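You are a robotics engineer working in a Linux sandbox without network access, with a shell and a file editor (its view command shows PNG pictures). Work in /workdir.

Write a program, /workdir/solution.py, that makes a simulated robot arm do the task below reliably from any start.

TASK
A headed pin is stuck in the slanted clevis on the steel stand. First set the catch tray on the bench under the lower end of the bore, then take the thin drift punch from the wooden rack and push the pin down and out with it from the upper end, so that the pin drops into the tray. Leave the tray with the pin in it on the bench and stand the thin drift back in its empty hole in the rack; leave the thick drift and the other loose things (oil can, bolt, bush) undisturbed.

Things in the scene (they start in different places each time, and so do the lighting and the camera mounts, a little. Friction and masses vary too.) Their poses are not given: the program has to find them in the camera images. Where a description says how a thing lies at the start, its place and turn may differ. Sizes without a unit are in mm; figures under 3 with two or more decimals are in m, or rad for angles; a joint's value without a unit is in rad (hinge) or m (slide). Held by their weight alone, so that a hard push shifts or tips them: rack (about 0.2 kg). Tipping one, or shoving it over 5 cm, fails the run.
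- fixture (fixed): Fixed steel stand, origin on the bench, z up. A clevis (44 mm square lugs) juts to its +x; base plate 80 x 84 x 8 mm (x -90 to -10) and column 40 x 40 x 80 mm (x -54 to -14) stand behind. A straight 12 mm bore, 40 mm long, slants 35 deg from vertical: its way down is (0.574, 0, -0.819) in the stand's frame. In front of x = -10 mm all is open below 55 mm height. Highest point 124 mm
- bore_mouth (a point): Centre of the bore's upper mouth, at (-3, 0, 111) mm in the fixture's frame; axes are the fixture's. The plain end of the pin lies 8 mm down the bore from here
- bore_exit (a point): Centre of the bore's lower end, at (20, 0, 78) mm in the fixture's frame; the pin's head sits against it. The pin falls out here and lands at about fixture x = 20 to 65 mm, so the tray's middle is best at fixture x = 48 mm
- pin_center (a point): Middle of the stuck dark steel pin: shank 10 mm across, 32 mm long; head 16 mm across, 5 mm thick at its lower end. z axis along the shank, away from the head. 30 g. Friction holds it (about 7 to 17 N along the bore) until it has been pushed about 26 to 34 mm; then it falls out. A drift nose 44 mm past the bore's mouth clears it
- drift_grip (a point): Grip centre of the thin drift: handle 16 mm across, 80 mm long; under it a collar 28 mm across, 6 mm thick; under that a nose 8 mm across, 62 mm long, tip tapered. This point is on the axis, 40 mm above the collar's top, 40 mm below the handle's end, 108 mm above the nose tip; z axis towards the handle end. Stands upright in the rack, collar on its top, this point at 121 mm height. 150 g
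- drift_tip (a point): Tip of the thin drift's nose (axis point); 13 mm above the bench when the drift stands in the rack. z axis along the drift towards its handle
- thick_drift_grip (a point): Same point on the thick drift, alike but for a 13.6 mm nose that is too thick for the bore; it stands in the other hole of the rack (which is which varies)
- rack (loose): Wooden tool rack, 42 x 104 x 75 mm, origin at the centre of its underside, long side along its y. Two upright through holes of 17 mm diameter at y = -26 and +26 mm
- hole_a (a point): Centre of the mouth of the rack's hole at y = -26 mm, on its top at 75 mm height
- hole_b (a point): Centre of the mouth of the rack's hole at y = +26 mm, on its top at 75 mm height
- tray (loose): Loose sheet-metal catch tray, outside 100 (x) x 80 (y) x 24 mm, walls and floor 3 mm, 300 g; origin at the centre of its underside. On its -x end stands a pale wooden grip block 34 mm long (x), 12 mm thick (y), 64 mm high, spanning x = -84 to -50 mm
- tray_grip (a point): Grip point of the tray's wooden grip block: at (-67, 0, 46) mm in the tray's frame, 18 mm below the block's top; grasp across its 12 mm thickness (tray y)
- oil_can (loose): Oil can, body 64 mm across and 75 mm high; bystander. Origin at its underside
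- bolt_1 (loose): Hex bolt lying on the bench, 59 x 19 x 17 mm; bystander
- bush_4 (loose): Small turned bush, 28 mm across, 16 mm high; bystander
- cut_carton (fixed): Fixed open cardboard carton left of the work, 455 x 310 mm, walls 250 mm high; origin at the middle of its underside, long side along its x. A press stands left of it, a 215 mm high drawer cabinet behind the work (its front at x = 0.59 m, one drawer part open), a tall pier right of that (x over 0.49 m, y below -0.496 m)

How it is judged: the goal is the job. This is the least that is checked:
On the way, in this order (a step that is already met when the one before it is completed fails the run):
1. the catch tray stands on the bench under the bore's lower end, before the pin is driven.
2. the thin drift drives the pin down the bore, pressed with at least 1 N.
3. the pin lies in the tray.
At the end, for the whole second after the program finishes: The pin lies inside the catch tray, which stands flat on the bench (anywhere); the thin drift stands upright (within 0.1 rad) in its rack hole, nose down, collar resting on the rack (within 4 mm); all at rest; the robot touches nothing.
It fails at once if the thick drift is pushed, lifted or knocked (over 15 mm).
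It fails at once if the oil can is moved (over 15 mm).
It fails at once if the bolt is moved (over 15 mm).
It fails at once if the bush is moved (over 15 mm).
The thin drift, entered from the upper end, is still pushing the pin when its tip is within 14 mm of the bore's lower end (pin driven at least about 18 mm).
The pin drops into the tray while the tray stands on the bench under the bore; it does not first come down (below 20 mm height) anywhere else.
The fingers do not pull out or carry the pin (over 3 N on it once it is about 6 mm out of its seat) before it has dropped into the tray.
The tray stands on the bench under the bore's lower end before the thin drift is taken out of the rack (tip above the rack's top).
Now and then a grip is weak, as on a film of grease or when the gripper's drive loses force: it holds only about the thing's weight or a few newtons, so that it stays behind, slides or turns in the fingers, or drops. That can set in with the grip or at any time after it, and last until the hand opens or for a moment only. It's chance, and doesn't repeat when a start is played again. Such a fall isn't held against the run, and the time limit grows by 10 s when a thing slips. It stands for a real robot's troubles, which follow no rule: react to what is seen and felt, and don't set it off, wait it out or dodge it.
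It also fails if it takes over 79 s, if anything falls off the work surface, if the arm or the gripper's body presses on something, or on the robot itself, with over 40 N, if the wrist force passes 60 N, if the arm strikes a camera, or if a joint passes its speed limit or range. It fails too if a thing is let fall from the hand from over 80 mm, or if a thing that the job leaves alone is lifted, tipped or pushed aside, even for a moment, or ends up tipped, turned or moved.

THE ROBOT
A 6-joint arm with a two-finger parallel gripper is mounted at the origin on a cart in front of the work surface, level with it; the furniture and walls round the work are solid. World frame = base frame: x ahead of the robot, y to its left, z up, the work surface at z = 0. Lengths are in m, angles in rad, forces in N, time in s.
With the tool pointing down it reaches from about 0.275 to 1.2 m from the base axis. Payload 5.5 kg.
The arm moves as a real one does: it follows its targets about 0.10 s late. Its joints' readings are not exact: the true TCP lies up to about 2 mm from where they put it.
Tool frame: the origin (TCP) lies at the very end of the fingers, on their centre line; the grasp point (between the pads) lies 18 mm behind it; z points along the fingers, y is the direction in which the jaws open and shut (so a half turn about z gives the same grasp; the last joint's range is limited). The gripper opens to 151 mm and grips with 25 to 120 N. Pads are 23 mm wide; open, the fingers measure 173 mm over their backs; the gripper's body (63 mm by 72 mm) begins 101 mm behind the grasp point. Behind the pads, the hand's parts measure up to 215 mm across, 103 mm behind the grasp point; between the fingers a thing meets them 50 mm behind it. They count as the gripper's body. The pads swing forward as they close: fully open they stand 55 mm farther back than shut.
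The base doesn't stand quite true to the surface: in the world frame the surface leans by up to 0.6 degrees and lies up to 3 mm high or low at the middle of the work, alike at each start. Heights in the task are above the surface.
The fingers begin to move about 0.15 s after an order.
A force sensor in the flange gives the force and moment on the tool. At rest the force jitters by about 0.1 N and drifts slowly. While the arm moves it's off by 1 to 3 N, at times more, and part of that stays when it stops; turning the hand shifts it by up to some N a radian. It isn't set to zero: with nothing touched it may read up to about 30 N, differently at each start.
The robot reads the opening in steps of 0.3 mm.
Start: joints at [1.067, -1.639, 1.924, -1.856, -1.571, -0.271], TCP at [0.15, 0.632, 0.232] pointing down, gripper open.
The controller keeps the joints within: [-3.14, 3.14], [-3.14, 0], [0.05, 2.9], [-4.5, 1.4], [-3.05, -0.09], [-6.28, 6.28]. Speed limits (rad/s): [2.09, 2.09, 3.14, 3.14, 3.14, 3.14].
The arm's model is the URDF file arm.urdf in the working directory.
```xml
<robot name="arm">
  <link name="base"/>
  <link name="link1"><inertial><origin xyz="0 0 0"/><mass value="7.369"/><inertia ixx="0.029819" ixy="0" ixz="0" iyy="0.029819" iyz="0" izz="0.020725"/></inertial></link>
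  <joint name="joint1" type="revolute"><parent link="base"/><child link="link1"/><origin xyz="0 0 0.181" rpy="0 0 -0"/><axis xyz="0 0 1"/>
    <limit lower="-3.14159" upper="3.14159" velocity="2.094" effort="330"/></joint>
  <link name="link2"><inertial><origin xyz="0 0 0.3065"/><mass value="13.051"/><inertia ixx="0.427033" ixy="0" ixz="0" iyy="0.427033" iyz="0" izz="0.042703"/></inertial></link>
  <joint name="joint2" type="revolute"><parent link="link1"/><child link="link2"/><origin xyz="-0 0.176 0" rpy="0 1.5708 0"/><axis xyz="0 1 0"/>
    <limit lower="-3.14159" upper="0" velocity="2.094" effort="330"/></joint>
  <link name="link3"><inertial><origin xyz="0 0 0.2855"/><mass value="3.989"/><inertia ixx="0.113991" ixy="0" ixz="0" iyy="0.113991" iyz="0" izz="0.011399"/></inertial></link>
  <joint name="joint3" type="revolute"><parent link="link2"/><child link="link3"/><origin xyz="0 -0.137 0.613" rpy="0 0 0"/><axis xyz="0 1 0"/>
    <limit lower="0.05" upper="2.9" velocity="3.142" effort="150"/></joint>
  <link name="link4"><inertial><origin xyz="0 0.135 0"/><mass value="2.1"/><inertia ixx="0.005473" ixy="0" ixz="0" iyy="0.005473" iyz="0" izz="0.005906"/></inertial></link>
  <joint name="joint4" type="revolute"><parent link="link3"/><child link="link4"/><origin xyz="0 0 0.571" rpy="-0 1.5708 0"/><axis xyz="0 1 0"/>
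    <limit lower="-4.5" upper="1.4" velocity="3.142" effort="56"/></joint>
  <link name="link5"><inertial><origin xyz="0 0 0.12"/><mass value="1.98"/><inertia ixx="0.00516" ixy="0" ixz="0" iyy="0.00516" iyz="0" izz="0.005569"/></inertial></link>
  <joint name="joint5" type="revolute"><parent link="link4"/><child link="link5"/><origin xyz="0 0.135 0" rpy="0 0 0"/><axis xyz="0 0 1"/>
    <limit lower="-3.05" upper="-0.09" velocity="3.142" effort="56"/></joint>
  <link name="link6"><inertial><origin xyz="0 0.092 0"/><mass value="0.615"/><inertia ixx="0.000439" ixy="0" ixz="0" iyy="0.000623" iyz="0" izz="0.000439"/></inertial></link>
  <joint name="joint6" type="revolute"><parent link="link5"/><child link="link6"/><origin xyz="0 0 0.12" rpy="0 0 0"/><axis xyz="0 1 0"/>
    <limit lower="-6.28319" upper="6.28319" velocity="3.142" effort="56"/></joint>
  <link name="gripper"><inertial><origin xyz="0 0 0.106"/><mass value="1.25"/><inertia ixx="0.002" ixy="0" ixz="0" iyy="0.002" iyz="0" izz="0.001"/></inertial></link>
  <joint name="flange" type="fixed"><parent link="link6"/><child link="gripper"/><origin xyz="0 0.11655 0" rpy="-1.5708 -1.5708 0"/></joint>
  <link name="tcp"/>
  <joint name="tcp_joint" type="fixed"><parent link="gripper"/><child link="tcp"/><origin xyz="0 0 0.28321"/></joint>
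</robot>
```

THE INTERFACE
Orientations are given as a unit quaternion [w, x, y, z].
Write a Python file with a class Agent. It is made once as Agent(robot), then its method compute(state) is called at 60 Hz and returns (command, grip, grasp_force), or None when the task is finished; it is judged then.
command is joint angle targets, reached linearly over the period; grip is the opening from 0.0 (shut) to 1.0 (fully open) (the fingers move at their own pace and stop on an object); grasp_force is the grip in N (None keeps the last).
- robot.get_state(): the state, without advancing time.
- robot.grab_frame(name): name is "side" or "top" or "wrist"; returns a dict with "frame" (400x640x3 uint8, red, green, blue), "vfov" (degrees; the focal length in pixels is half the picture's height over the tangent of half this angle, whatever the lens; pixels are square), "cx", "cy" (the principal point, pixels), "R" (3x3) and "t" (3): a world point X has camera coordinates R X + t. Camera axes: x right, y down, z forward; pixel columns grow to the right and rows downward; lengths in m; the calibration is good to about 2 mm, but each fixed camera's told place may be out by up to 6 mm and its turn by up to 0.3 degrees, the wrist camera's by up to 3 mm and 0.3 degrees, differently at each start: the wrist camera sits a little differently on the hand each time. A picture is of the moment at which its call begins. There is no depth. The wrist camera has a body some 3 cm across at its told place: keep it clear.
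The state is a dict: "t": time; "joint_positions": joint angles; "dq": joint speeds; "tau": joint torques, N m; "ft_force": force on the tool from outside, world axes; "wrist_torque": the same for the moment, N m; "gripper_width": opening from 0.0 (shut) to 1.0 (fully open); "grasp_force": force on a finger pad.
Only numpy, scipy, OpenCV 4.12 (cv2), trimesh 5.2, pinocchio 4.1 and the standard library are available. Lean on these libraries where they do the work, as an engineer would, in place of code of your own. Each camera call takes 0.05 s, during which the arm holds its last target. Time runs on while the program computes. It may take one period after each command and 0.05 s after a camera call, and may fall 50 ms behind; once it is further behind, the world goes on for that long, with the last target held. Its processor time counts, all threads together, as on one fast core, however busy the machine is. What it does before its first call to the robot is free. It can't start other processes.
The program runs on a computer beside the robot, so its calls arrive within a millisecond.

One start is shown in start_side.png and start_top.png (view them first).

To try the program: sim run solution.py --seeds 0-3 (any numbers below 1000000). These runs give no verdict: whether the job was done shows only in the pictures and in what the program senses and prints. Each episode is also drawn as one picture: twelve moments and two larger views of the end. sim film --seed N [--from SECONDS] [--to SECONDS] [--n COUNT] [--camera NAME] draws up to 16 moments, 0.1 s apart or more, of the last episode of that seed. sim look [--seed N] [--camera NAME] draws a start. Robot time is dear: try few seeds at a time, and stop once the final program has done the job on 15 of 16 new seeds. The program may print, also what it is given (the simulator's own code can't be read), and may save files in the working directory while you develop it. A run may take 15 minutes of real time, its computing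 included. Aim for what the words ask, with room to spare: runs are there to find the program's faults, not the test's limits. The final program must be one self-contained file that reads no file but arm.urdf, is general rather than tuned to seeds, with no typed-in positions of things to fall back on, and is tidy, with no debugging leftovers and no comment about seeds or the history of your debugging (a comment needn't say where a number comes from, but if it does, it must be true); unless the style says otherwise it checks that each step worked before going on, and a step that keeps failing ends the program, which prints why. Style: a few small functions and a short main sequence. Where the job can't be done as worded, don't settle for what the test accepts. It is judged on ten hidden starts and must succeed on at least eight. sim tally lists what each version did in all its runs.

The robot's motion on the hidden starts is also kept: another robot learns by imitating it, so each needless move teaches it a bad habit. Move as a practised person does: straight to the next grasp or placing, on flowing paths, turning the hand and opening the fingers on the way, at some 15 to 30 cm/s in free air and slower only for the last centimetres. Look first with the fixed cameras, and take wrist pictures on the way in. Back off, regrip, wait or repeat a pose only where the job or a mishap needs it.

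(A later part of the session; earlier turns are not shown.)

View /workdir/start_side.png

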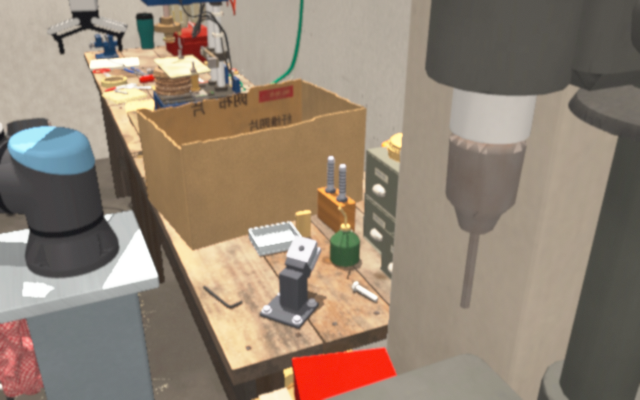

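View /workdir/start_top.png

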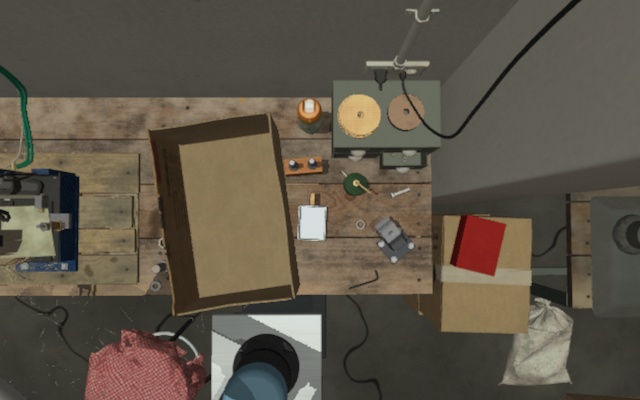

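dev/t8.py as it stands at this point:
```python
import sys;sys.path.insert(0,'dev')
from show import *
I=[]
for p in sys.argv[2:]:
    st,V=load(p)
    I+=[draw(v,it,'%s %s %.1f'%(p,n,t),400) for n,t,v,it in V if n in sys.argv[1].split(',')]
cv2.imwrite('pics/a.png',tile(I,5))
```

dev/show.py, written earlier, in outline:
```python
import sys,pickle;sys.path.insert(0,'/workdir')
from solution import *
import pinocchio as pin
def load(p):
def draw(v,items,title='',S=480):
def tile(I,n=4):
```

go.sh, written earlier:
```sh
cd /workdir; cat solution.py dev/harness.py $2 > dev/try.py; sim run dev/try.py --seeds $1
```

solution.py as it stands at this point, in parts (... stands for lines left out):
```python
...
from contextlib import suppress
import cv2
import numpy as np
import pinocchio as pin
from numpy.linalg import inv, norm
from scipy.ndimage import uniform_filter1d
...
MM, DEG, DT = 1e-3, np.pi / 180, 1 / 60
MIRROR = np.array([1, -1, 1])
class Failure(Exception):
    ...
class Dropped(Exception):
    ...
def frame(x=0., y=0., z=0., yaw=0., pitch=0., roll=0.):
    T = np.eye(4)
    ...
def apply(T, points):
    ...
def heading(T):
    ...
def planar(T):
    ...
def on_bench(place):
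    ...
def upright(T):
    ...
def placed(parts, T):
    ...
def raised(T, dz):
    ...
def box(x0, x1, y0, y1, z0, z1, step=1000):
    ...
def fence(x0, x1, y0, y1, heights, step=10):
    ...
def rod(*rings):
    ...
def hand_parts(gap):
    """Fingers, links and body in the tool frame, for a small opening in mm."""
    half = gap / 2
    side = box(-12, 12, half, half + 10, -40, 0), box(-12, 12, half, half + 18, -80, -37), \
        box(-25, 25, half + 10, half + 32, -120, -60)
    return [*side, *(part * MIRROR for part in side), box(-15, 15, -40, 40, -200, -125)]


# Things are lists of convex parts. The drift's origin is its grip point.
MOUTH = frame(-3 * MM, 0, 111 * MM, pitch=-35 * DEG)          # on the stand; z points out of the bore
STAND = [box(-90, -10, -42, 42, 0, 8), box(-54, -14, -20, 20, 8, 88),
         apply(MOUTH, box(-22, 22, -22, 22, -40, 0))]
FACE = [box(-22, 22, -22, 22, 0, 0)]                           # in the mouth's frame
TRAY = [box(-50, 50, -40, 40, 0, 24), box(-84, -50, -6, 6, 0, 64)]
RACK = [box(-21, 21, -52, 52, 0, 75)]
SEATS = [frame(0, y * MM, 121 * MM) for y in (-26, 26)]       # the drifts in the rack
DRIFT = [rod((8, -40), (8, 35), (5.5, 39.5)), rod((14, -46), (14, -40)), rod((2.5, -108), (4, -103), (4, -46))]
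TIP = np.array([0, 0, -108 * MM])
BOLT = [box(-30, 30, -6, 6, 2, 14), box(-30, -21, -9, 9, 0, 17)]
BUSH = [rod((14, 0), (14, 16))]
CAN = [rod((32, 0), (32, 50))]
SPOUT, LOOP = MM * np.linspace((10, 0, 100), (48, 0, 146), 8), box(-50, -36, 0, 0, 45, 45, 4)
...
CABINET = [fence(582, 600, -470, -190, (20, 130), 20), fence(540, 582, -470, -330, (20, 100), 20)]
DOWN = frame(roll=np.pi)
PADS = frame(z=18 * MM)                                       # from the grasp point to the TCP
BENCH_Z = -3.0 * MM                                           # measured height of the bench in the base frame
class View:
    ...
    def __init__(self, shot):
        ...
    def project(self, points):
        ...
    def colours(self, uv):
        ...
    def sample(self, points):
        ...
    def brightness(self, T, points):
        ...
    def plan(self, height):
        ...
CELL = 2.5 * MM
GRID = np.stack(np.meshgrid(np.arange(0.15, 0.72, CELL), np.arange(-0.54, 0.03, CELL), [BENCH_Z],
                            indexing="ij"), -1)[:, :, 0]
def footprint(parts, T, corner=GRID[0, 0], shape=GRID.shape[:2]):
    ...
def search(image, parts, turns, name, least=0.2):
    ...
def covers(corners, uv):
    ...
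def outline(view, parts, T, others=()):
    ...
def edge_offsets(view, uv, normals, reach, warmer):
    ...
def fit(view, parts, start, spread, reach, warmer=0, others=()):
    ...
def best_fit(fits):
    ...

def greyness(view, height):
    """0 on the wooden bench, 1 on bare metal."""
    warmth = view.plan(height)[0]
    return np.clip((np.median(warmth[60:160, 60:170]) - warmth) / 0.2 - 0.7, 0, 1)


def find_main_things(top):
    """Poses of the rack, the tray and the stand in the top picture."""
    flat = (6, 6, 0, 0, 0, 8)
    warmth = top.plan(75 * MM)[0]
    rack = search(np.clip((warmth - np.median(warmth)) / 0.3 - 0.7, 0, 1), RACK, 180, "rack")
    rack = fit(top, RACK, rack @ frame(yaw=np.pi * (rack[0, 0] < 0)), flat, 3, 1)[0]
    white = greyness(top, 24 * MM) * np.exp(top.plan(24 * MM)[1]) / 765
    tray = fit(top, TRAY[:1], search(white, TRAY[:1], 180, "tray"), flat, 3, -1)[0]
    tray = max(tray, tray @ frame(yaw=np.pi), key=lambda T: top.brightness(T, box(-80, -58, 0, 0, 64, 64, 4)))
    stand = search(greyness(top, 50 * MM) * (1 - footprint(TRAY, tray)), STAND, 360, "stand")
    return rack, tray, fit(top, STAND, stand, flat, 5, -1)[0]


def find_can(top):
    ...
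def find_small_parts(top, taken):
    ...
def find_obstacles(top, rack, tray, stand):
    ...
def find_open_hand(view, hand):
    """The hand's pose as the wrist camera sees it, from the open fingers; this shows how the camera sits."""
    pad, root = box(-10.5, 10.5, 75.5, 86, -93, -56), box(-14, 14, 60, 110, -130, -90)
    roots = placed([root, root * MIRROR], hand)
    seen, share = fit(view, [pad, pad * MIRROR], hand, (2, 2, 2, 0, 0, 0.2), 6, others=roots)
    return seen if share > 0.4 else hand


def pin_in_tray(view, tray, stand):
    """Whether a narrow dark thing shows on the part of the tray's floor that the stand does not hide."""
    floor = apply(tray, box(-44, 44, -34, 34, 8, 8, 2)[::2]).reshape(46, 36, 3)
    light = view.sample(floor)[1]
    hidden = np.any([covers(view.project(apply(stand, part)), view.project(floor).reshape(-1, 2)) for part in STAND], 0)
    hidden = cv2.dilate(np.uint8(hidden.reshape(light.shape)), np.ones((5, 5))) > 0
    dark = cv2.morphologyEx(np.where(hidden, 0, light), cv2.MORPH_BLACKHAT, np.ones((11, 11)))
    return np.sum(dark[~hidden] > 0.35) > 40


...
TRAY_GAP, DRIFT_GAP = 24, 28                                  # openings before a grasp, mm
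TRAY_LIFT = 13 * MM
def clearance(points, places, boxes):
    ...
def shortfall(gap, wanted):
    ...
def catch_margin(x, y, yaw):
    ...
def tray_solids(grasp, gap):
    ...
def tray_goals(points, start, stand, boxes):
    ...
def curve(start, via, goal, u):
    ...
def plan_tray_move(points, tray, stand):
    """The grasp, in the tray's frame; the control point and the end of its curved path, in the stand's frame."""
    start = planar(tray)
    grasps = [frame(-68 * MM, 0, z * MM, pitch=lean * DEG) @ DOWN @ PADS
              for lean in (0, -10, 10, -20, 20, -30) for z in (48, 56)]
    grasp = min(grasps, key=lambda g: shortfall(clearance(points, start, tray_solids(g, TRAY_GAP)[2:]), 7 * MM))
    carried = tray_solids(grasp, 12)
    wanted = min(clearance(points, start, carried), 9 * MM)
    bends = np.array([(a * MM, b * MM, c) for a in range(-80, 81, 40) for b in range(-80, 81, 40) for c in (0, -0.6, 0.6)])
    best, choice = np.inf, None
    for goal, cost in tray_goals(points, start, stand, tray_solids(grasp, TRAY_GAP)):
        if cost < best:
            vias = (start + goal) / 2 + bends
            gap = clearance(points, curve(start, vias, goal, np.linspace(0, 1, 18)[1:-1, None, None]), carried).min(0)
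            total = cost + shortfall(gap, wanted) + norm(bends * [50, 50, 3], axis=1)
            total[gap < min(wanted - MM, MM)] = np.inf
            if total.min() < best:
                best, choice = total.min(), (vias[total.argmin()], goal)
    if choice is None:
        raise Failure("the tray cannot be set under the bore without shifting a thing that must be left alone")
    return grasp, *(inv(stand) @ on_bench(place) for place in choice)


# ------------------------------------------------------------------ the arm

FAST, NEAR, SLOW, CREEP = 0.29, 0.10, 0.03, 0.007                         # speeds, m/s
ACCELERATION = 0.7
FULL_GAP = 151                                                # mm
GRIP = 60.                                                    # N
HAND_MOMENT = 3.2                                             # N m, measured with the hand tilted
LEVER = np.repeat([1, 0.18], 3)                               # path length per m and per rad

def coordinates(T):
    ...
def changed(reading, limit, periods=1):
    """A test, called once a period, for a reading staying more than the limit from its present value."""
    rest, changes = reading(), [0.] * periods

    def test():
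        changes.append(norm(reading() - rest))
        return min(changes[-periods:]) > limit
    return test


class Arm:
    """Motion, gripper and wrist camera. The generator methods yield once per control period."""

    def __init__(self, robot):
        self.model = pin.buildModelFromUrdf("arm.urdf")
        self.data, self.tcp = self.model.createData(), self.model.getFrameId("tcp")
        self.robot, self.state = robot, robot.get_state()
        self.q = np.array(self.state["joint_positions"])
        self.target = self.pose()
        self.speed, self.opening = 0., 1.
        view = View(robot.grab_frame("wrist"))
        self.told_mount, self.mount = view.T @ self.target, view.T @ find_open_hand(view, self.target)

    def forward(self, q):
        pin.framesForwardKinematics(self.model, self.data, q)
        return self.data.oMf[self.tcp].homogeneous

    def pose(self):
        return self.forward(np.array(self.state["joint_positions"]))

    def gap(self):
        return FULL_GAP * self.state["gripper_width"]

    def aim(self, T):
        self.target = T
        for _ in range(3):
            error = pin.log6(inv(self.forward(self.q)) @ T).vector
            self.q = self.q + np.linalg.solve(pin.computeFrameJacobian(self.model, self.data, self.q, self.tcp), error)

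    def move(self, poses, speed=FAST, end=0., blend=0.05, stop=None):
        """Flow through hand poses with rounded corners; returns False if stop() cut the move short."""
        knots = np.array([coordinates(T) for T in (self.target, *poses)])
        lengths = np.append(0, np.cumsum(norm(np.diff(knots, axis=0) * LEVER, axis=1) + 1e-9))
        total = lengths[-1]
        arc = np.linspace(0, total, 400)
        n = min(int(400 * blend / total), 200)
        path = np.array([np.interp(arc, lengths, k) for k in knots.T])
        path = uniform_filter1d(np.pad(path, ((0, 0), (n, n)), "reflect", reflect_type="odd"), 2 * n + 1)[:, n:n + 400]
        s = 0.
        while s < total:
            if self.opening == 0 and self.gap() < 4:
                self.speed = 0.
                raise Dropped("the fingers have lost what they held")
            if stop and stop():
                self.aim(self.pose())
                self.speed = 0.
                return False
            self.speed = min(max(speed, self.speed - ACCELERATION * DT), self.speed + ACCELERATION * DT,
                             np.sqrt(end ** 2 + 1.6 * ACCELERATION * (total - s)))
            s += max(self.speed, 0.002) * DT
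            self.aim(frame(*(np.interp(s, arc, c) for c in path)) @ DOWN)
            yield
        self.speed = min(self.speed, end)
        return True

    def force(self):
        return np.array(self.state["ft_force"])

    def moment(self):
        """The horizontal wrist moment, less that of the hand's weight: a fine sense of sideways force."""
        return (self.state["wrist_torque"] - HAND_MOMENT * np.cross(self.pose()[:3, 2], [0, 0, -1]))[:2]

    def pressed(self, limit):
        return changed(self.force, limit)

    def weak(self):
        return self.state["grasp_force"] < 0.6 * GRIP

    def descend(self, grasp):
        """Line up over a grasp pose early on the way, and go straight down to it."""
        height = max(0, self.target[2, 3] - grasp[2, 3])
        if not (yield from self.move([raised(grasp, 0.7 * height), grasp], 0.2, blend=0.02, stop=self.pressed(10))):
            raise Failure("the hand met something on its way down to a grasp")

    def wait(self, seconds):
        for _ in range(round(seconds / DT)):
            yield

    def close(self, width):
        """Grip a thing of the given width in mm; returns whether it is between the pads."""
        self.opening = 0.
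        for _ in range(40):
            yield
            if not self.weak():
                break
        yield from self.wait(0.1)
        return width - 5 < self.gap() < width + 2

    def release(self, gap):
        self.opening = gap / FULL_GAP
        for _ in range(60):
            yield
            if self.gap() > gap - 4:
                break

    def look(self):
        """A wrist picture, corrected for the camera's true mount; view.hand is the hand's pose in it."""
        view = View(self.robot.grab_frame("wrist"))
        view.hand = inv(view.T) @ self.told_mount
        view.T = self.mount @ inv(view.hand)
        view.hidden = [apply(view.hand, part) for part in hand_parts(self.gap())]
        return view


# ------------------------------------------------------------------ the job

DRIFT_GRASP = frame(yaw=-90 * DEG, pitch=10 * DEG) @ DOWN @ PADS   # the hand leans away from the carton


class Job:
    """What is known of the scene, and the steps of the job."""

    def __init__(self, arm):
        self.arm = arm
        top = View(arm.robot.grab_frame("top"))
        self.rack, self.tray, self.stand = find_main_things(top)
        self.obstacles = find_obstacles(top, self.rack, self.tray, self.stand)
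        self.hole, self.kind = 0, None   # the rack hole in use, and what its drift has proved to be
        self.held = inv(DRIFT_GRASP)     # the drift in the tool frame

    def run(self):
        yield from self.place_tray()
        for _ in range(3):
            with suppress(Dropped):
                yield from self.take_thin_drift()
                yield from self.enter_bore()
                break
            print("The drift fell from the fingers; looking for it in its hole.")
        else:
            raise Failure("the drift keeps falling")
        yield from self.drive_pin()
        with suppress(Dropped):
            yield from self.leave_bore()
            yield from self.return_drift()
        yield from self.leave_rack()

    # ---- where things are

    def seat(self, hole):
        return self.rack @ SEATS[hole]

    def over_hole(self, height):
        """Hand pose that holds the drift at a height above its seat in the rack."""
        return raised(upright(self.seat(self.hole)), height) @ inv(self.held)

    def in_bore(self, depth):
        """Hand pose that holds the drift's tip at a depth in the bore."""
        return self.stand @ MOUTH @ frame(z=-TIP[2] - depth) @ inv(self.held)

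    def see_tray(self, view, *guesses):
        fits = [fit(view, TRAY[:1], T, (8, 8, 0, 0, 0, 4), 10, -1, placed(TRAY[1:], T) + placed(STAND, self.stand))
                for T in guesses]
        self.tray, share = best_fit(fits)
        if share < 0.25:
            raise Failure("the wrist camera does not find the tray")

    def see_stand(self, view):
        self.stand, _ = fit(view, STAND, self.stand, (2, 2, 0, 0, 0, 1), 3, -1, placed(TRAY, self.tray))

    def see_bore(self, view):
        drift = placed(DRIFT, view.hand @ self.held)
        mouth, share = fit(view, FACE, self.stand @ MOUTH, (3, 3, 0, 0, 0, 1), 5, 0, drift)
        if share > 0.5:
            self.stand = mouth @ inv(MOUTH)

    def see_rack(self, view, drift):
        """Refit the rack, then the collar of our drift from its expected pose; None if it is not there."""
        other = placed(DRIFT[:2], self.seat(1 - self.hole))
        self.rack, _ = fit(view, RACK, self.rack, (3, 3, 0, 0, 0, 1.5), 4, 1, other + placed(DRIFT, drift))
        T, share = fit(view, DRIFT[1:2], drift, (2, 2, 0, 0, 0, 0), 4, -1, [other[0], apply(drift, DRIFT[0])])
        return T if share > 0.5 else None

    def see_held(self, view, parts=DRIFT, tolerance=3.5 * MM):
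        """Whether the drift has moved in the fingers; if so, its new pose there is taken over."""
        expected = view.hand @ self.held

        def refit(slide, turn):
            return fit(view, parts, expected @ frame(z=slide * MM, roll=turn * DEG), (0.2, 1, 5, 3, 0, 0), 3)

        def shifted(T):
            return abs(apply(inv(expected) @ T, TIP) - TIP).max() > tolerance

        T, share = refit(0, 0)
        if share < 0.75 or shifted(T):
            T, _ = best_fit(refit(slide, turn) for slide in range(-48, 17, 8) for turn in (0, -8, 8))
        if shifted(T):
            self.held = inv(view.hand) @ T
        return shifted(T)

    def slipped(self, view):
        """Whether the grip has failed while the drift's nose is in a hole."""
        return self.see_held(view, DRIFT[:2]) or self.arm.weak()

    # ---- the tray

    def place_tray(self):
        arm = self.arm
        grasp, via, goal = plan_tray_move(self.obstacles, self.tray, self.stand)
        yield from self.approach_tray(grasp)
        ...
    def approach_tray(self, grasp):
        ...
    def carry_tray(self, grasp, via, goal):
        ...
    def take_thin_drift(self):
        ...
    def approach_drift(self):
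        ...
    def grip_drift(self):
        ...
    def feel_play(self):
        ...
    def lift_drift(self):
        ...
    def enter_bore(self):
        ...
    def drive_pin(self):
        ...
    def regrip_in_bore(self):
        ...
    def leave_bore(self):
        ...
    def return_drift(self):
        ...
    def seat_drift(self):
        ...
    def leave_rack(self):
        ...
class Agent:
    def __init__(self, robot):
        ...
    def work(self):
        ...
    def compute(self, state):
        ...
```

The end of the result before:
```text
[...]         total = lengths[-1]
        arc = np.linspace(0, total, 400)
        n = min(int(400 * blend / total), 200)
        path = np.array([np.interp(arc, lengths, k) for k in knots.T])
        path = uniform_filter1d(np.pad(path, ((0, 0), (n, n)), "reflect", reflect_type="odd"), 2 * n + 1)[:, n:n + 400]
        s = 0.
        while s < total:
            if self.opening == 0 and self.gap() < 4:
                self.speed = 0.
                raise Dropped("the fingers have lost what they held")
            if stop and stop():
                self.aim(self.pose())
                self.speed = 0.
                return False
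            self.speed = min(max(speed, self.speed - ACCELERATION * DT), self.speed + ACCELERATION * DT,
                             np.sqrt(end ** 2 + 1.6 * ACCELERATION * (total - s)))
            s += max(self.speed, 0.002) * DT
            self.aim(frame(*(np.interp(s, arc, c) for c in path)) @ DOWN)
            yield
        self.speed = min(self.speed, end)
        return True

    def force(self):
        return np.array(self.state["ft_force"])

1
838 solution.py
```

```bash
cd /workdir; python3 - <<'E'
import pickle
from solution import *
A=[];B=[]
for i in range(40):
    v=View(pickle.load(open(f'data/s{i}.pkl','rb'))['top']);r,t,s=find_main_things(v)
    b=lambda T,y:v.brightness(T,box(-80,-58,y,y,64,64,4));U=t@frame(yaw=np.pi)
    A.append(b(t,0)-b(U,0));c=lambda T:b(T,0)-(b(T,13)+b(T,-13))/2;B.append(c(t)-c(U))
    try: plan_tray_move(find_obstacles(v,r,t,s),t,s)
    except Failure as e: print(i,e)
print(np.sort(A).round(2)[:8],np.sort(B).round(2)[:8])
E
```

```text
0 the tray cannot be set under the bore without shifting a thing that must be left alone
[0.18 0.21 0.22 0.24 0.27 0.28 0.28 0.28] [0.28 0.33 0.35 0.39 0.41 0.42 0.43 0.46]
```

```bash
cd /workdir; python3 - <<'E'
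s=open('solution.py').read()
s=s.replace("key=lambda T: top.brightness(T, box(-80, -58, 0, 0, 64, 64, 4)))","key=lambda T: block_contrast(top, T))")
s=s.replace('''def find_main_things(''','''def block_contrast(top, tray):
    """How much brighter than its surroundings the place of the tray's pale grip block is."""
    block, beside = (top.brightness(tray, box(-80, -58, -y, y, 64, 64, 30)) for y in (1, 13))
    return block - beside


def find_main_things(''').replace("box(-80, -58, -y, y, 64, 64, 30)","np.linspace((-80, -y, 64), (-58, -y, 64), 7) * MM")
s=s.replace('''    block, beside = (top.brightness(tray, np.linspace((-80, -y, 64), (-58, -y, 64), 7) * MM) for y in (1, 13))
    return block - beside
''','''    left, block, right = (top.brightness(tray, box(-80, -58, y, y, 64, 64, 4)) for y in (13, 0, -13))
    return block - (left + right) / 2
''')
s=s.replace('''    bends = np.array([(a * MM, b * MM, c) for a in range(-80, 81, 40) for b in range(-80, 81, 40) for c in (0, -0.6, 0.6)])
''','''    offsets = np.arange(-80, 81, 40) * MM
    bends = np.array([(dx, dy, dyaw) for dx in offsets for dy in offsets for dyaw in (0, -0.6, 0.6)])
''')
s=s.replace("0.007                         # speeds","0.007             # speeds").replace("0, 0)]                           # in the mouth","0, 0)]                          # in the mouth")
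s=s.replace('''    side = box(-12, 12, half, half + 10, -40, 0), box(-12, 12, half, half + 18, -80, -37), \\
        box(-25, 25, half + 10, half + 32, -120, -60)
''','''    side = [box(-12, 12, half, half + 10, -40, 0), box(-12, 12, half, half + 18, -80, -37),
            box(-25, 25, half + 10, half + 32, -120, -60)]
''')
open('solution.py','w').write(s)
E
grep -n "DBG\|dbg" solution.py; sim run solution.py --seeds 100-107 | sed 's/(forces.*limit)//'
```

```text
seed 100: ran (29.23 s, 0.27 s of it while the program computed)
  peaks : {'wrist_N': 14.26, 'joint_speed': 0.45}
  printed:
    This drift has too little play to be the thin one; taking the other.
    The drift slipped at the rack; taking it again.
    The pin lies in the tray.
    The thin drift stands in the rack.
seed 101: ran (27.41 s, 0.16 s of it while the program computed)
  peaks : {'wrist_N': 13.14, 'joint_speed': 0.43}
  printed:
    This drift has too little play to be the thin one; taking the other.
    The pin lies in the tray.
    The thin drift stands in the rack.
seed 102: ran (28.29 s, 0.26 s of it while the program computed)
  peaks : {'wrist_N': 11.35, 'joint_speed': 0.45}
  printed:
    This drift has too little play to be the thin one; taking the other.
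    The pin lies in the tray.
    The thin drift stands in the rack.
seed 103: ran (27.97 s, 0.27 s of it while the program computed)
  peaks : {'wrist_N': 11.1, 'joint_speed': 0.44}
  printed:
    This drift has too little play to be the thin one; taking the other.
    The pin lies in the tray.
    The thin drift stands in the rack.
seed 104: ran (25.27 s, 0.05 s of it while the program computed)
  peaks : {'wrist_N': 10.34, 'joint_speed': 0.51}
  printed:
    The pin lies in the tray.
    The thin drift stands in the rack.
seed 105: ran (24.62 s, 0.12 s of it while the program computed)
  peaks : {'wrist_N': 14.09, 'joint_speed': 0.48}
  printed:
    The pin lies in the tray.
    The thin drift stands in the rack.
seed 106: ran (24.01 s, 0.23 s of it while the program computed)
  peaks : {'wrist_N': 10.56, 'joint_speed': 0.46}
  printed:
    The pin lies in the tray.
    The thin drift stands in the rack.
seed 107: ran (24.57 s, 0.42 s of it while the program computed)
  peaks : {'wrist_N': 38.86, 'joint_speed': 0.45}
  printed:
    This drift has too little play to be the thin one; taking the other.
    The drift slipped in the bore; taking it again.
    Stopped: the drift cannot be gripped again in the bore.
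seed 100 drawn, picture: /workdir/pics/film_74_100.png
seed 101 drawn, picture: /workdir/pics/film_74_101.png
seed 102 drawn, picture: /workdir/pics/film_74_102.png
seed 103 drawn, picture: /workdir/pics/film_74_103.png
seed 104 drawn, picture: /workdir/pics/film_74_104.png
seed 105 drawn, picture: /workdir/pics/film_74_105.png
seed 106 drawn, picture: /workdir/pics/film_74_106.png
seed 107 drawn, picture: /workdir/pics/film_74_107.png
8 run
```

```bash
cd /workdir; sim film --seed 107 --from 18.2 --to 23.6 --n 16 --camera wrist;  sim film --seed 107 --from 20.5 --to 23.5 --n 9 --camera side
```

```text
picture: /workdir/pics/part_1_107.png
picture: /workdir/pics/part_2_107.png
```

View /workdir/pics/part_1_107.png

View /workdir/pics/film_74_107.png

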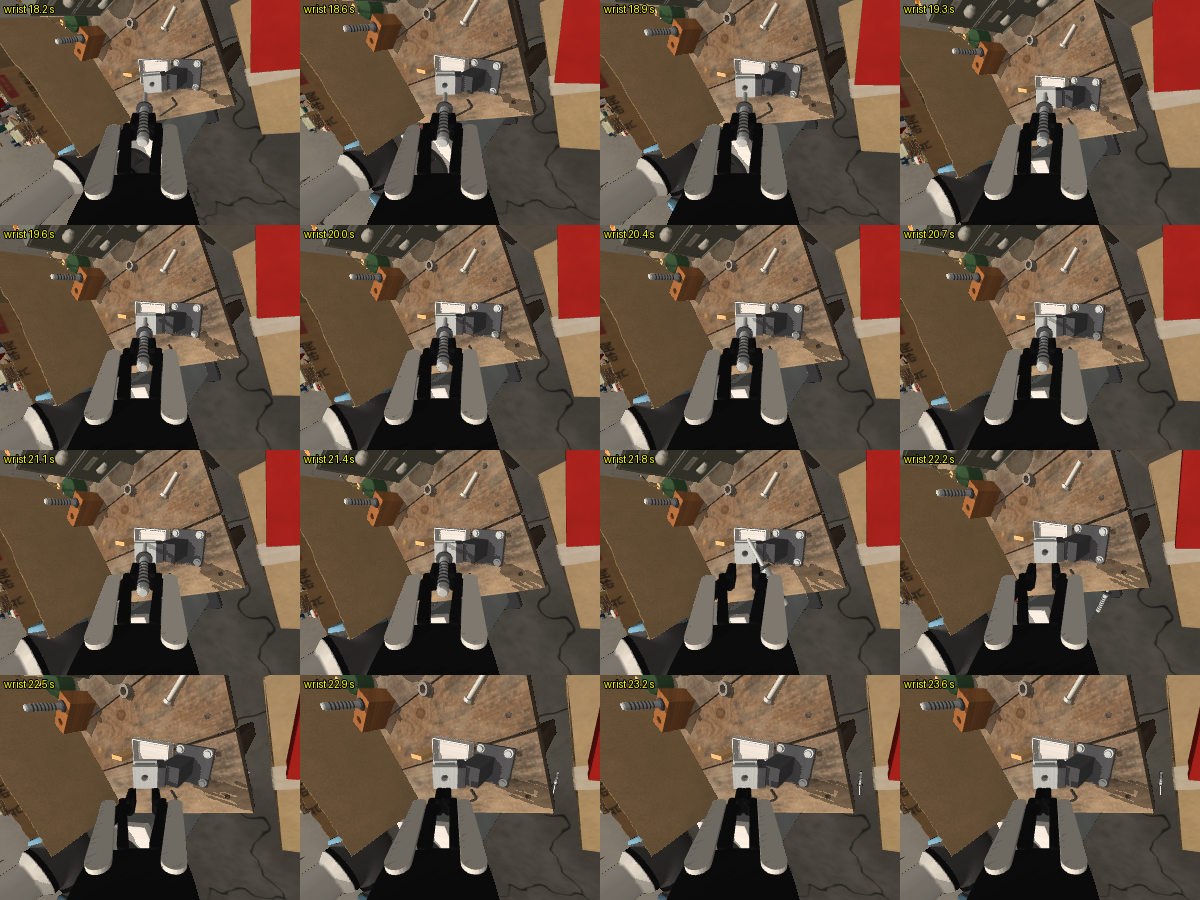

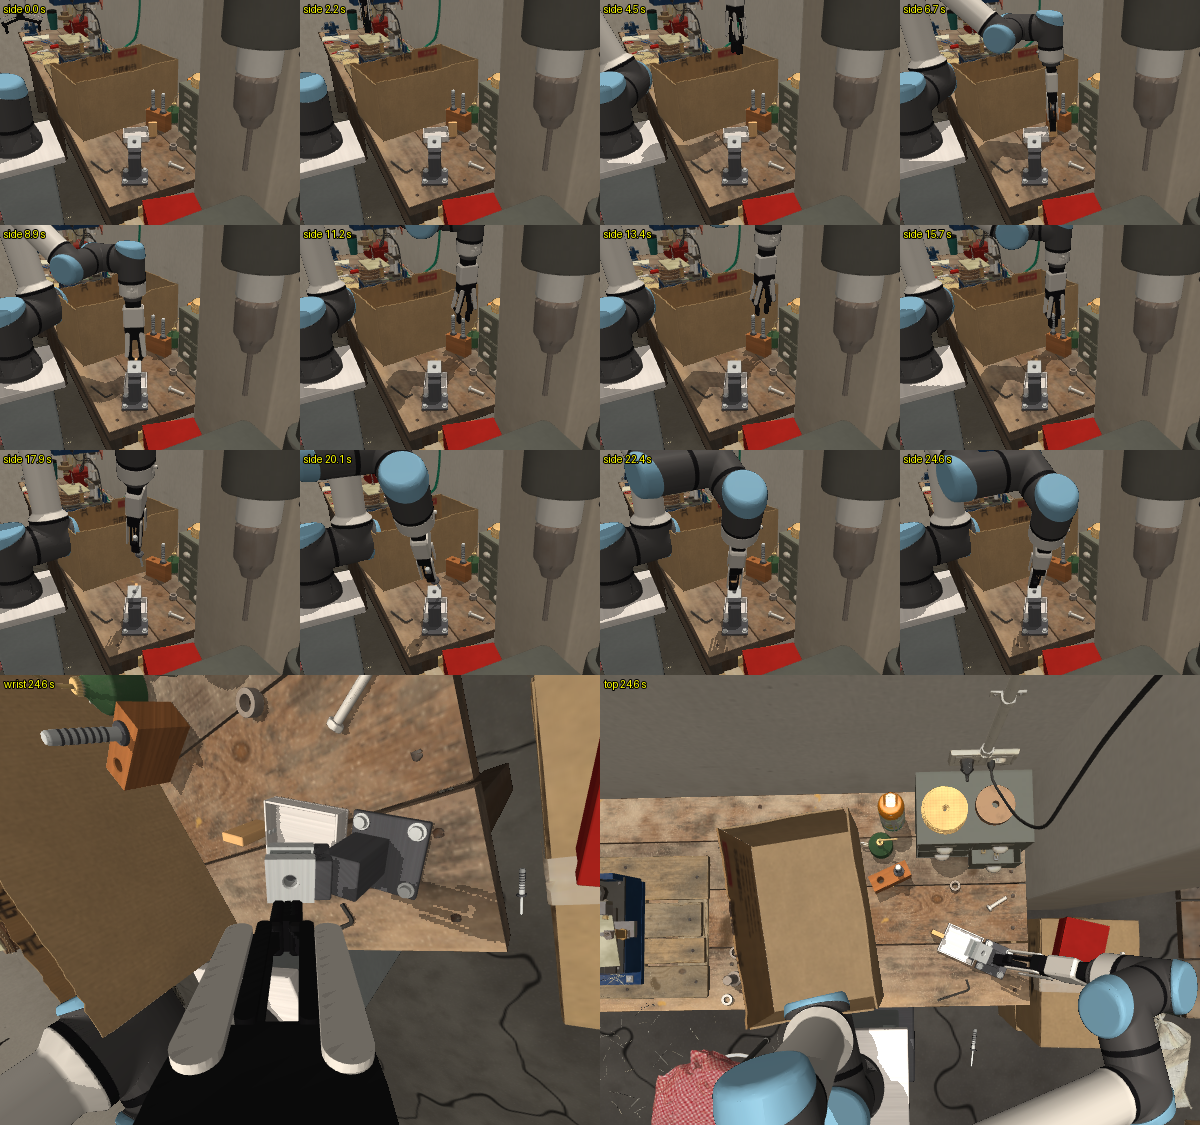

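```bash
cd /workdir; cat > dev/hook.py <<'E'

_sh=Job.see_held
def _see(self,view,parts=DRIFT,**k):
    e=view.hand@self.held;r=_sh(self,view,parts,**k);T=view.hand@self.held
    view.expected=e;dbg('held',view,[(parts,T)],r,(apply(inv(e)@T,TIP)-TIP)/MM,(inv(e)@T)[:3,3]/MM);return r
Job.see_held=_see
E
bash dev/go.sh 107 dev/hook.py | tee data/o.txt; python3 dev/t8.py held $(grep ' log ' data/o.txt | awk '{print $2}')
```

View /workdir/pics/a.png

```text
seed 107: ran (28.97 s, 0.37 s of it while the program computed)
  peaks (forces smoothed over 0.04 s; joint_speed as a share of its limit): {'wrist_N': 14.72, 'joint_speed': 0.46}
  printed:
    This drift has too little play to be the thin one; taking the other.
    15.99 held False [0. 0. 0.] [0. 0. 0.]
    18.61 held False [-0. -0. -0.] [-0. -0. -0.]
    21.82 held False [ 0. -0.  0.] [ 0. -0.  0.]
    The pin lies in the tray.
    22.27 held False [ 0. -0.  0.] [ 0. -0.  0.]
    24.73 held False [ 0. -0. -0.] [ 0.  0. -0.]
    The thin drift stands in the rack.
    log 2949
seed 107 drawn, picture: /workdir/pics/film_75_107.png
1 run
```

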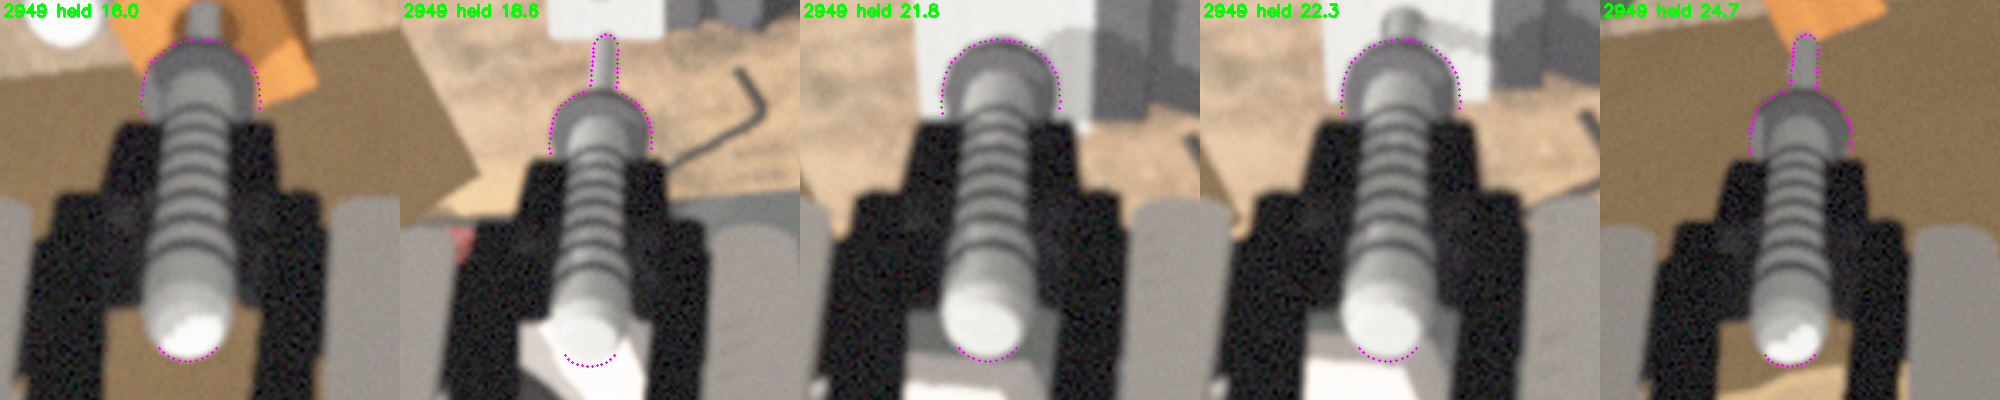

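```bash
cd /workdir; python3 - <<'E'
s=open('solution.py').read()
a=s.index("    def see_held(");b=s.index("    # ---- the tray")
s=s[:a]+'''    def see_held(self, view, parts=DRIFT):
        """Whether the drift has moved in the fingers; if so, its new pose there is taken over."""
        expected = view.hand @ self.held
        T = find_held_drift(view, parts, expected)
        moved = norm(apply(T, TIP) - apply(expected, TIP)) > 4 * MM
        if moved:
            self.held = inv(view.hand) @ T
        return moved

    def slipped(self, view):
        """Whether the grip has failed while the drift's nose is in a hole."""
        return self.see_held(view, DRIFT[:2]) or self.arm.weak()

'''+s[b:]
s=s.replace('''def pin_in_tray(''','''def find_held_drift(view, parts, expected):
    """Pose of the drift in the fingers. The handle's end can be lost against a pale background, so the
    collar and nose alone decide whether it has moved, and a turn must fit clearly better than a slide."""
    view.hidden.append(apply(expected, DRIFT[0]))
    T, share = fit(view, parts[1:], expected, (0.2, 0.5, 4, 0, 0, 0), 3)
    view.hidden.pop()
    if share > 0.65 and norm((T - expected)[:3, 3]) < 4 * MM:
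        return expected
    fits = []
    for turn in 0, -5, 5, -10, 10:
        for slide in range(-48, 25, 8):
            T, share = fit(view, parts, expected @ frame(z=slide * MM, roll=turn * DEG), (0.2, 0.5, 5, turn / 3, 0, 0), 3)
            fits.append((T, share - 0.06 * (turn != 0) - abs(turn) / 200 - abs(slide) / 2000))
    return best_fit(fits)[0]


def pin_in_tray(''')
s=s.replace('''    view.hidden.append(apply(expected, DRIFT[0]))
    T, share = fit(view, parts[1:], expected, (0.2, 0.5, 4, 0, 0, 0), 3)
    view.hidden.pop()
''','''    T, share = fit(view, parts[1:], expected, (0.2, 0.5, 4, 0, 0, 0), 3, others=[apply(expected, DRIFT[0])])
''')
open('solution.py','w').write(s)
E
cat > dev/t10.py <<'E'
import sys,glob,time;sys.path.insert(0,'dev')
from show import *
np.set_printoptions(precision=1,suppress=True,linewidth=170)
N=[];S=[]
for f in sorted(glob.glob('data/log_*.pkl')):
    p=int(f[9:-4])
    if p<1997: continue
    st,V=load(p);last=None
    for n,t,v,it in V:
        if n=='held' and t!=last: last=t;(S if p in(2449,2474) else N).append((p,t,v,DRIFT[:len(it[0][0])]))
r=[]
for p,t,v,parts in N:
    e=v.hand@inv(DRIFT_GRASP);T,sh=fit(v,parts[1:],e,(0.2,0.5,4,0,0,0),3,others=[apply(e,DRIFT[0])]);r.append((sh,(inv(e)@T)[2,3]/MM))
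    if find_held_drift(v,parts,e) is not e: print('searched',p,t,r[-1],(apply(inv(e)@find_held_drift(v,parts,e),TIP)-TIP)/MM)
r=np.array(r);print(len(N),np.sort(r[:,0])[:6].round(2).tolist(),r[:,1].min(),r[:,1].max())
for p,t,v,parts in S:
    e=v.hand@inv(DRIFT_GRASP);t0=time.process_time();print(p,round(t,1),(apply(inv(e)@find_held_drift(v,parts,e),TIP)-TIP)/MM,round(time.process_time()-t0,2))
for sl,tu in((8,0),(20,0),(0,4),(0,-8),(15,6)):
    E=[]
    for p,t,v,parts in N:
        if len(parts)==3:
            g=v.hand@inv(DRIFT_GRASP);T=find_held_drift(v,parts,g@inv(frame(z=-sl*MM,roll=tu*DEG)));E.append(abs(apply(inv(g)@T,TIP)-TIP)[1]/MM)
    print(sl,tu,len(E),np.percentile(E,[50,80,90,100]))
E
python3 dev/t10.py
```

```text
68 [0.86, 0.89, 0.89, 0.9, 0.91, 0.92] -2.317724360359513 1.1743672390511632
2449 18.3 [0. 0. 0.] 0.01
2449 20.7 [-0.  0.  0.] 0.01
2449 23.7 [-0.   0.3  9.9] 0.42
2449 25.4 [-0. -0.  0.] 0.01
2449 25.8 [-0.  0.  0.] 0.01
2449 28.1 [0.1 0.2 3.3] 0.59
2474 14.9 [0. 0. 0.] 0.01
2474 17.1 [-0.  0.  0.] 0.01
2474 20.1 [ 0. -0. -0.] 0.01
2474 20.5 [ -0.2   0.2 -34. ] 0.42
2474 22.6 [0. 0. 0.] 0.01
2474 24.6 [-0.   0.1 -7.4] 0.61
8 0 24 [0.1 0.2 0.2 0.3]
20 0 24 [0.1 0.2 0.2 0.3]
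0 4 24 [0.9 7.5 7.5 7.5]
0 -8 24 [ 0.7  1.3  1.7 30.7]
15 6 24 [0.3 0.9 8.  9.7]
```

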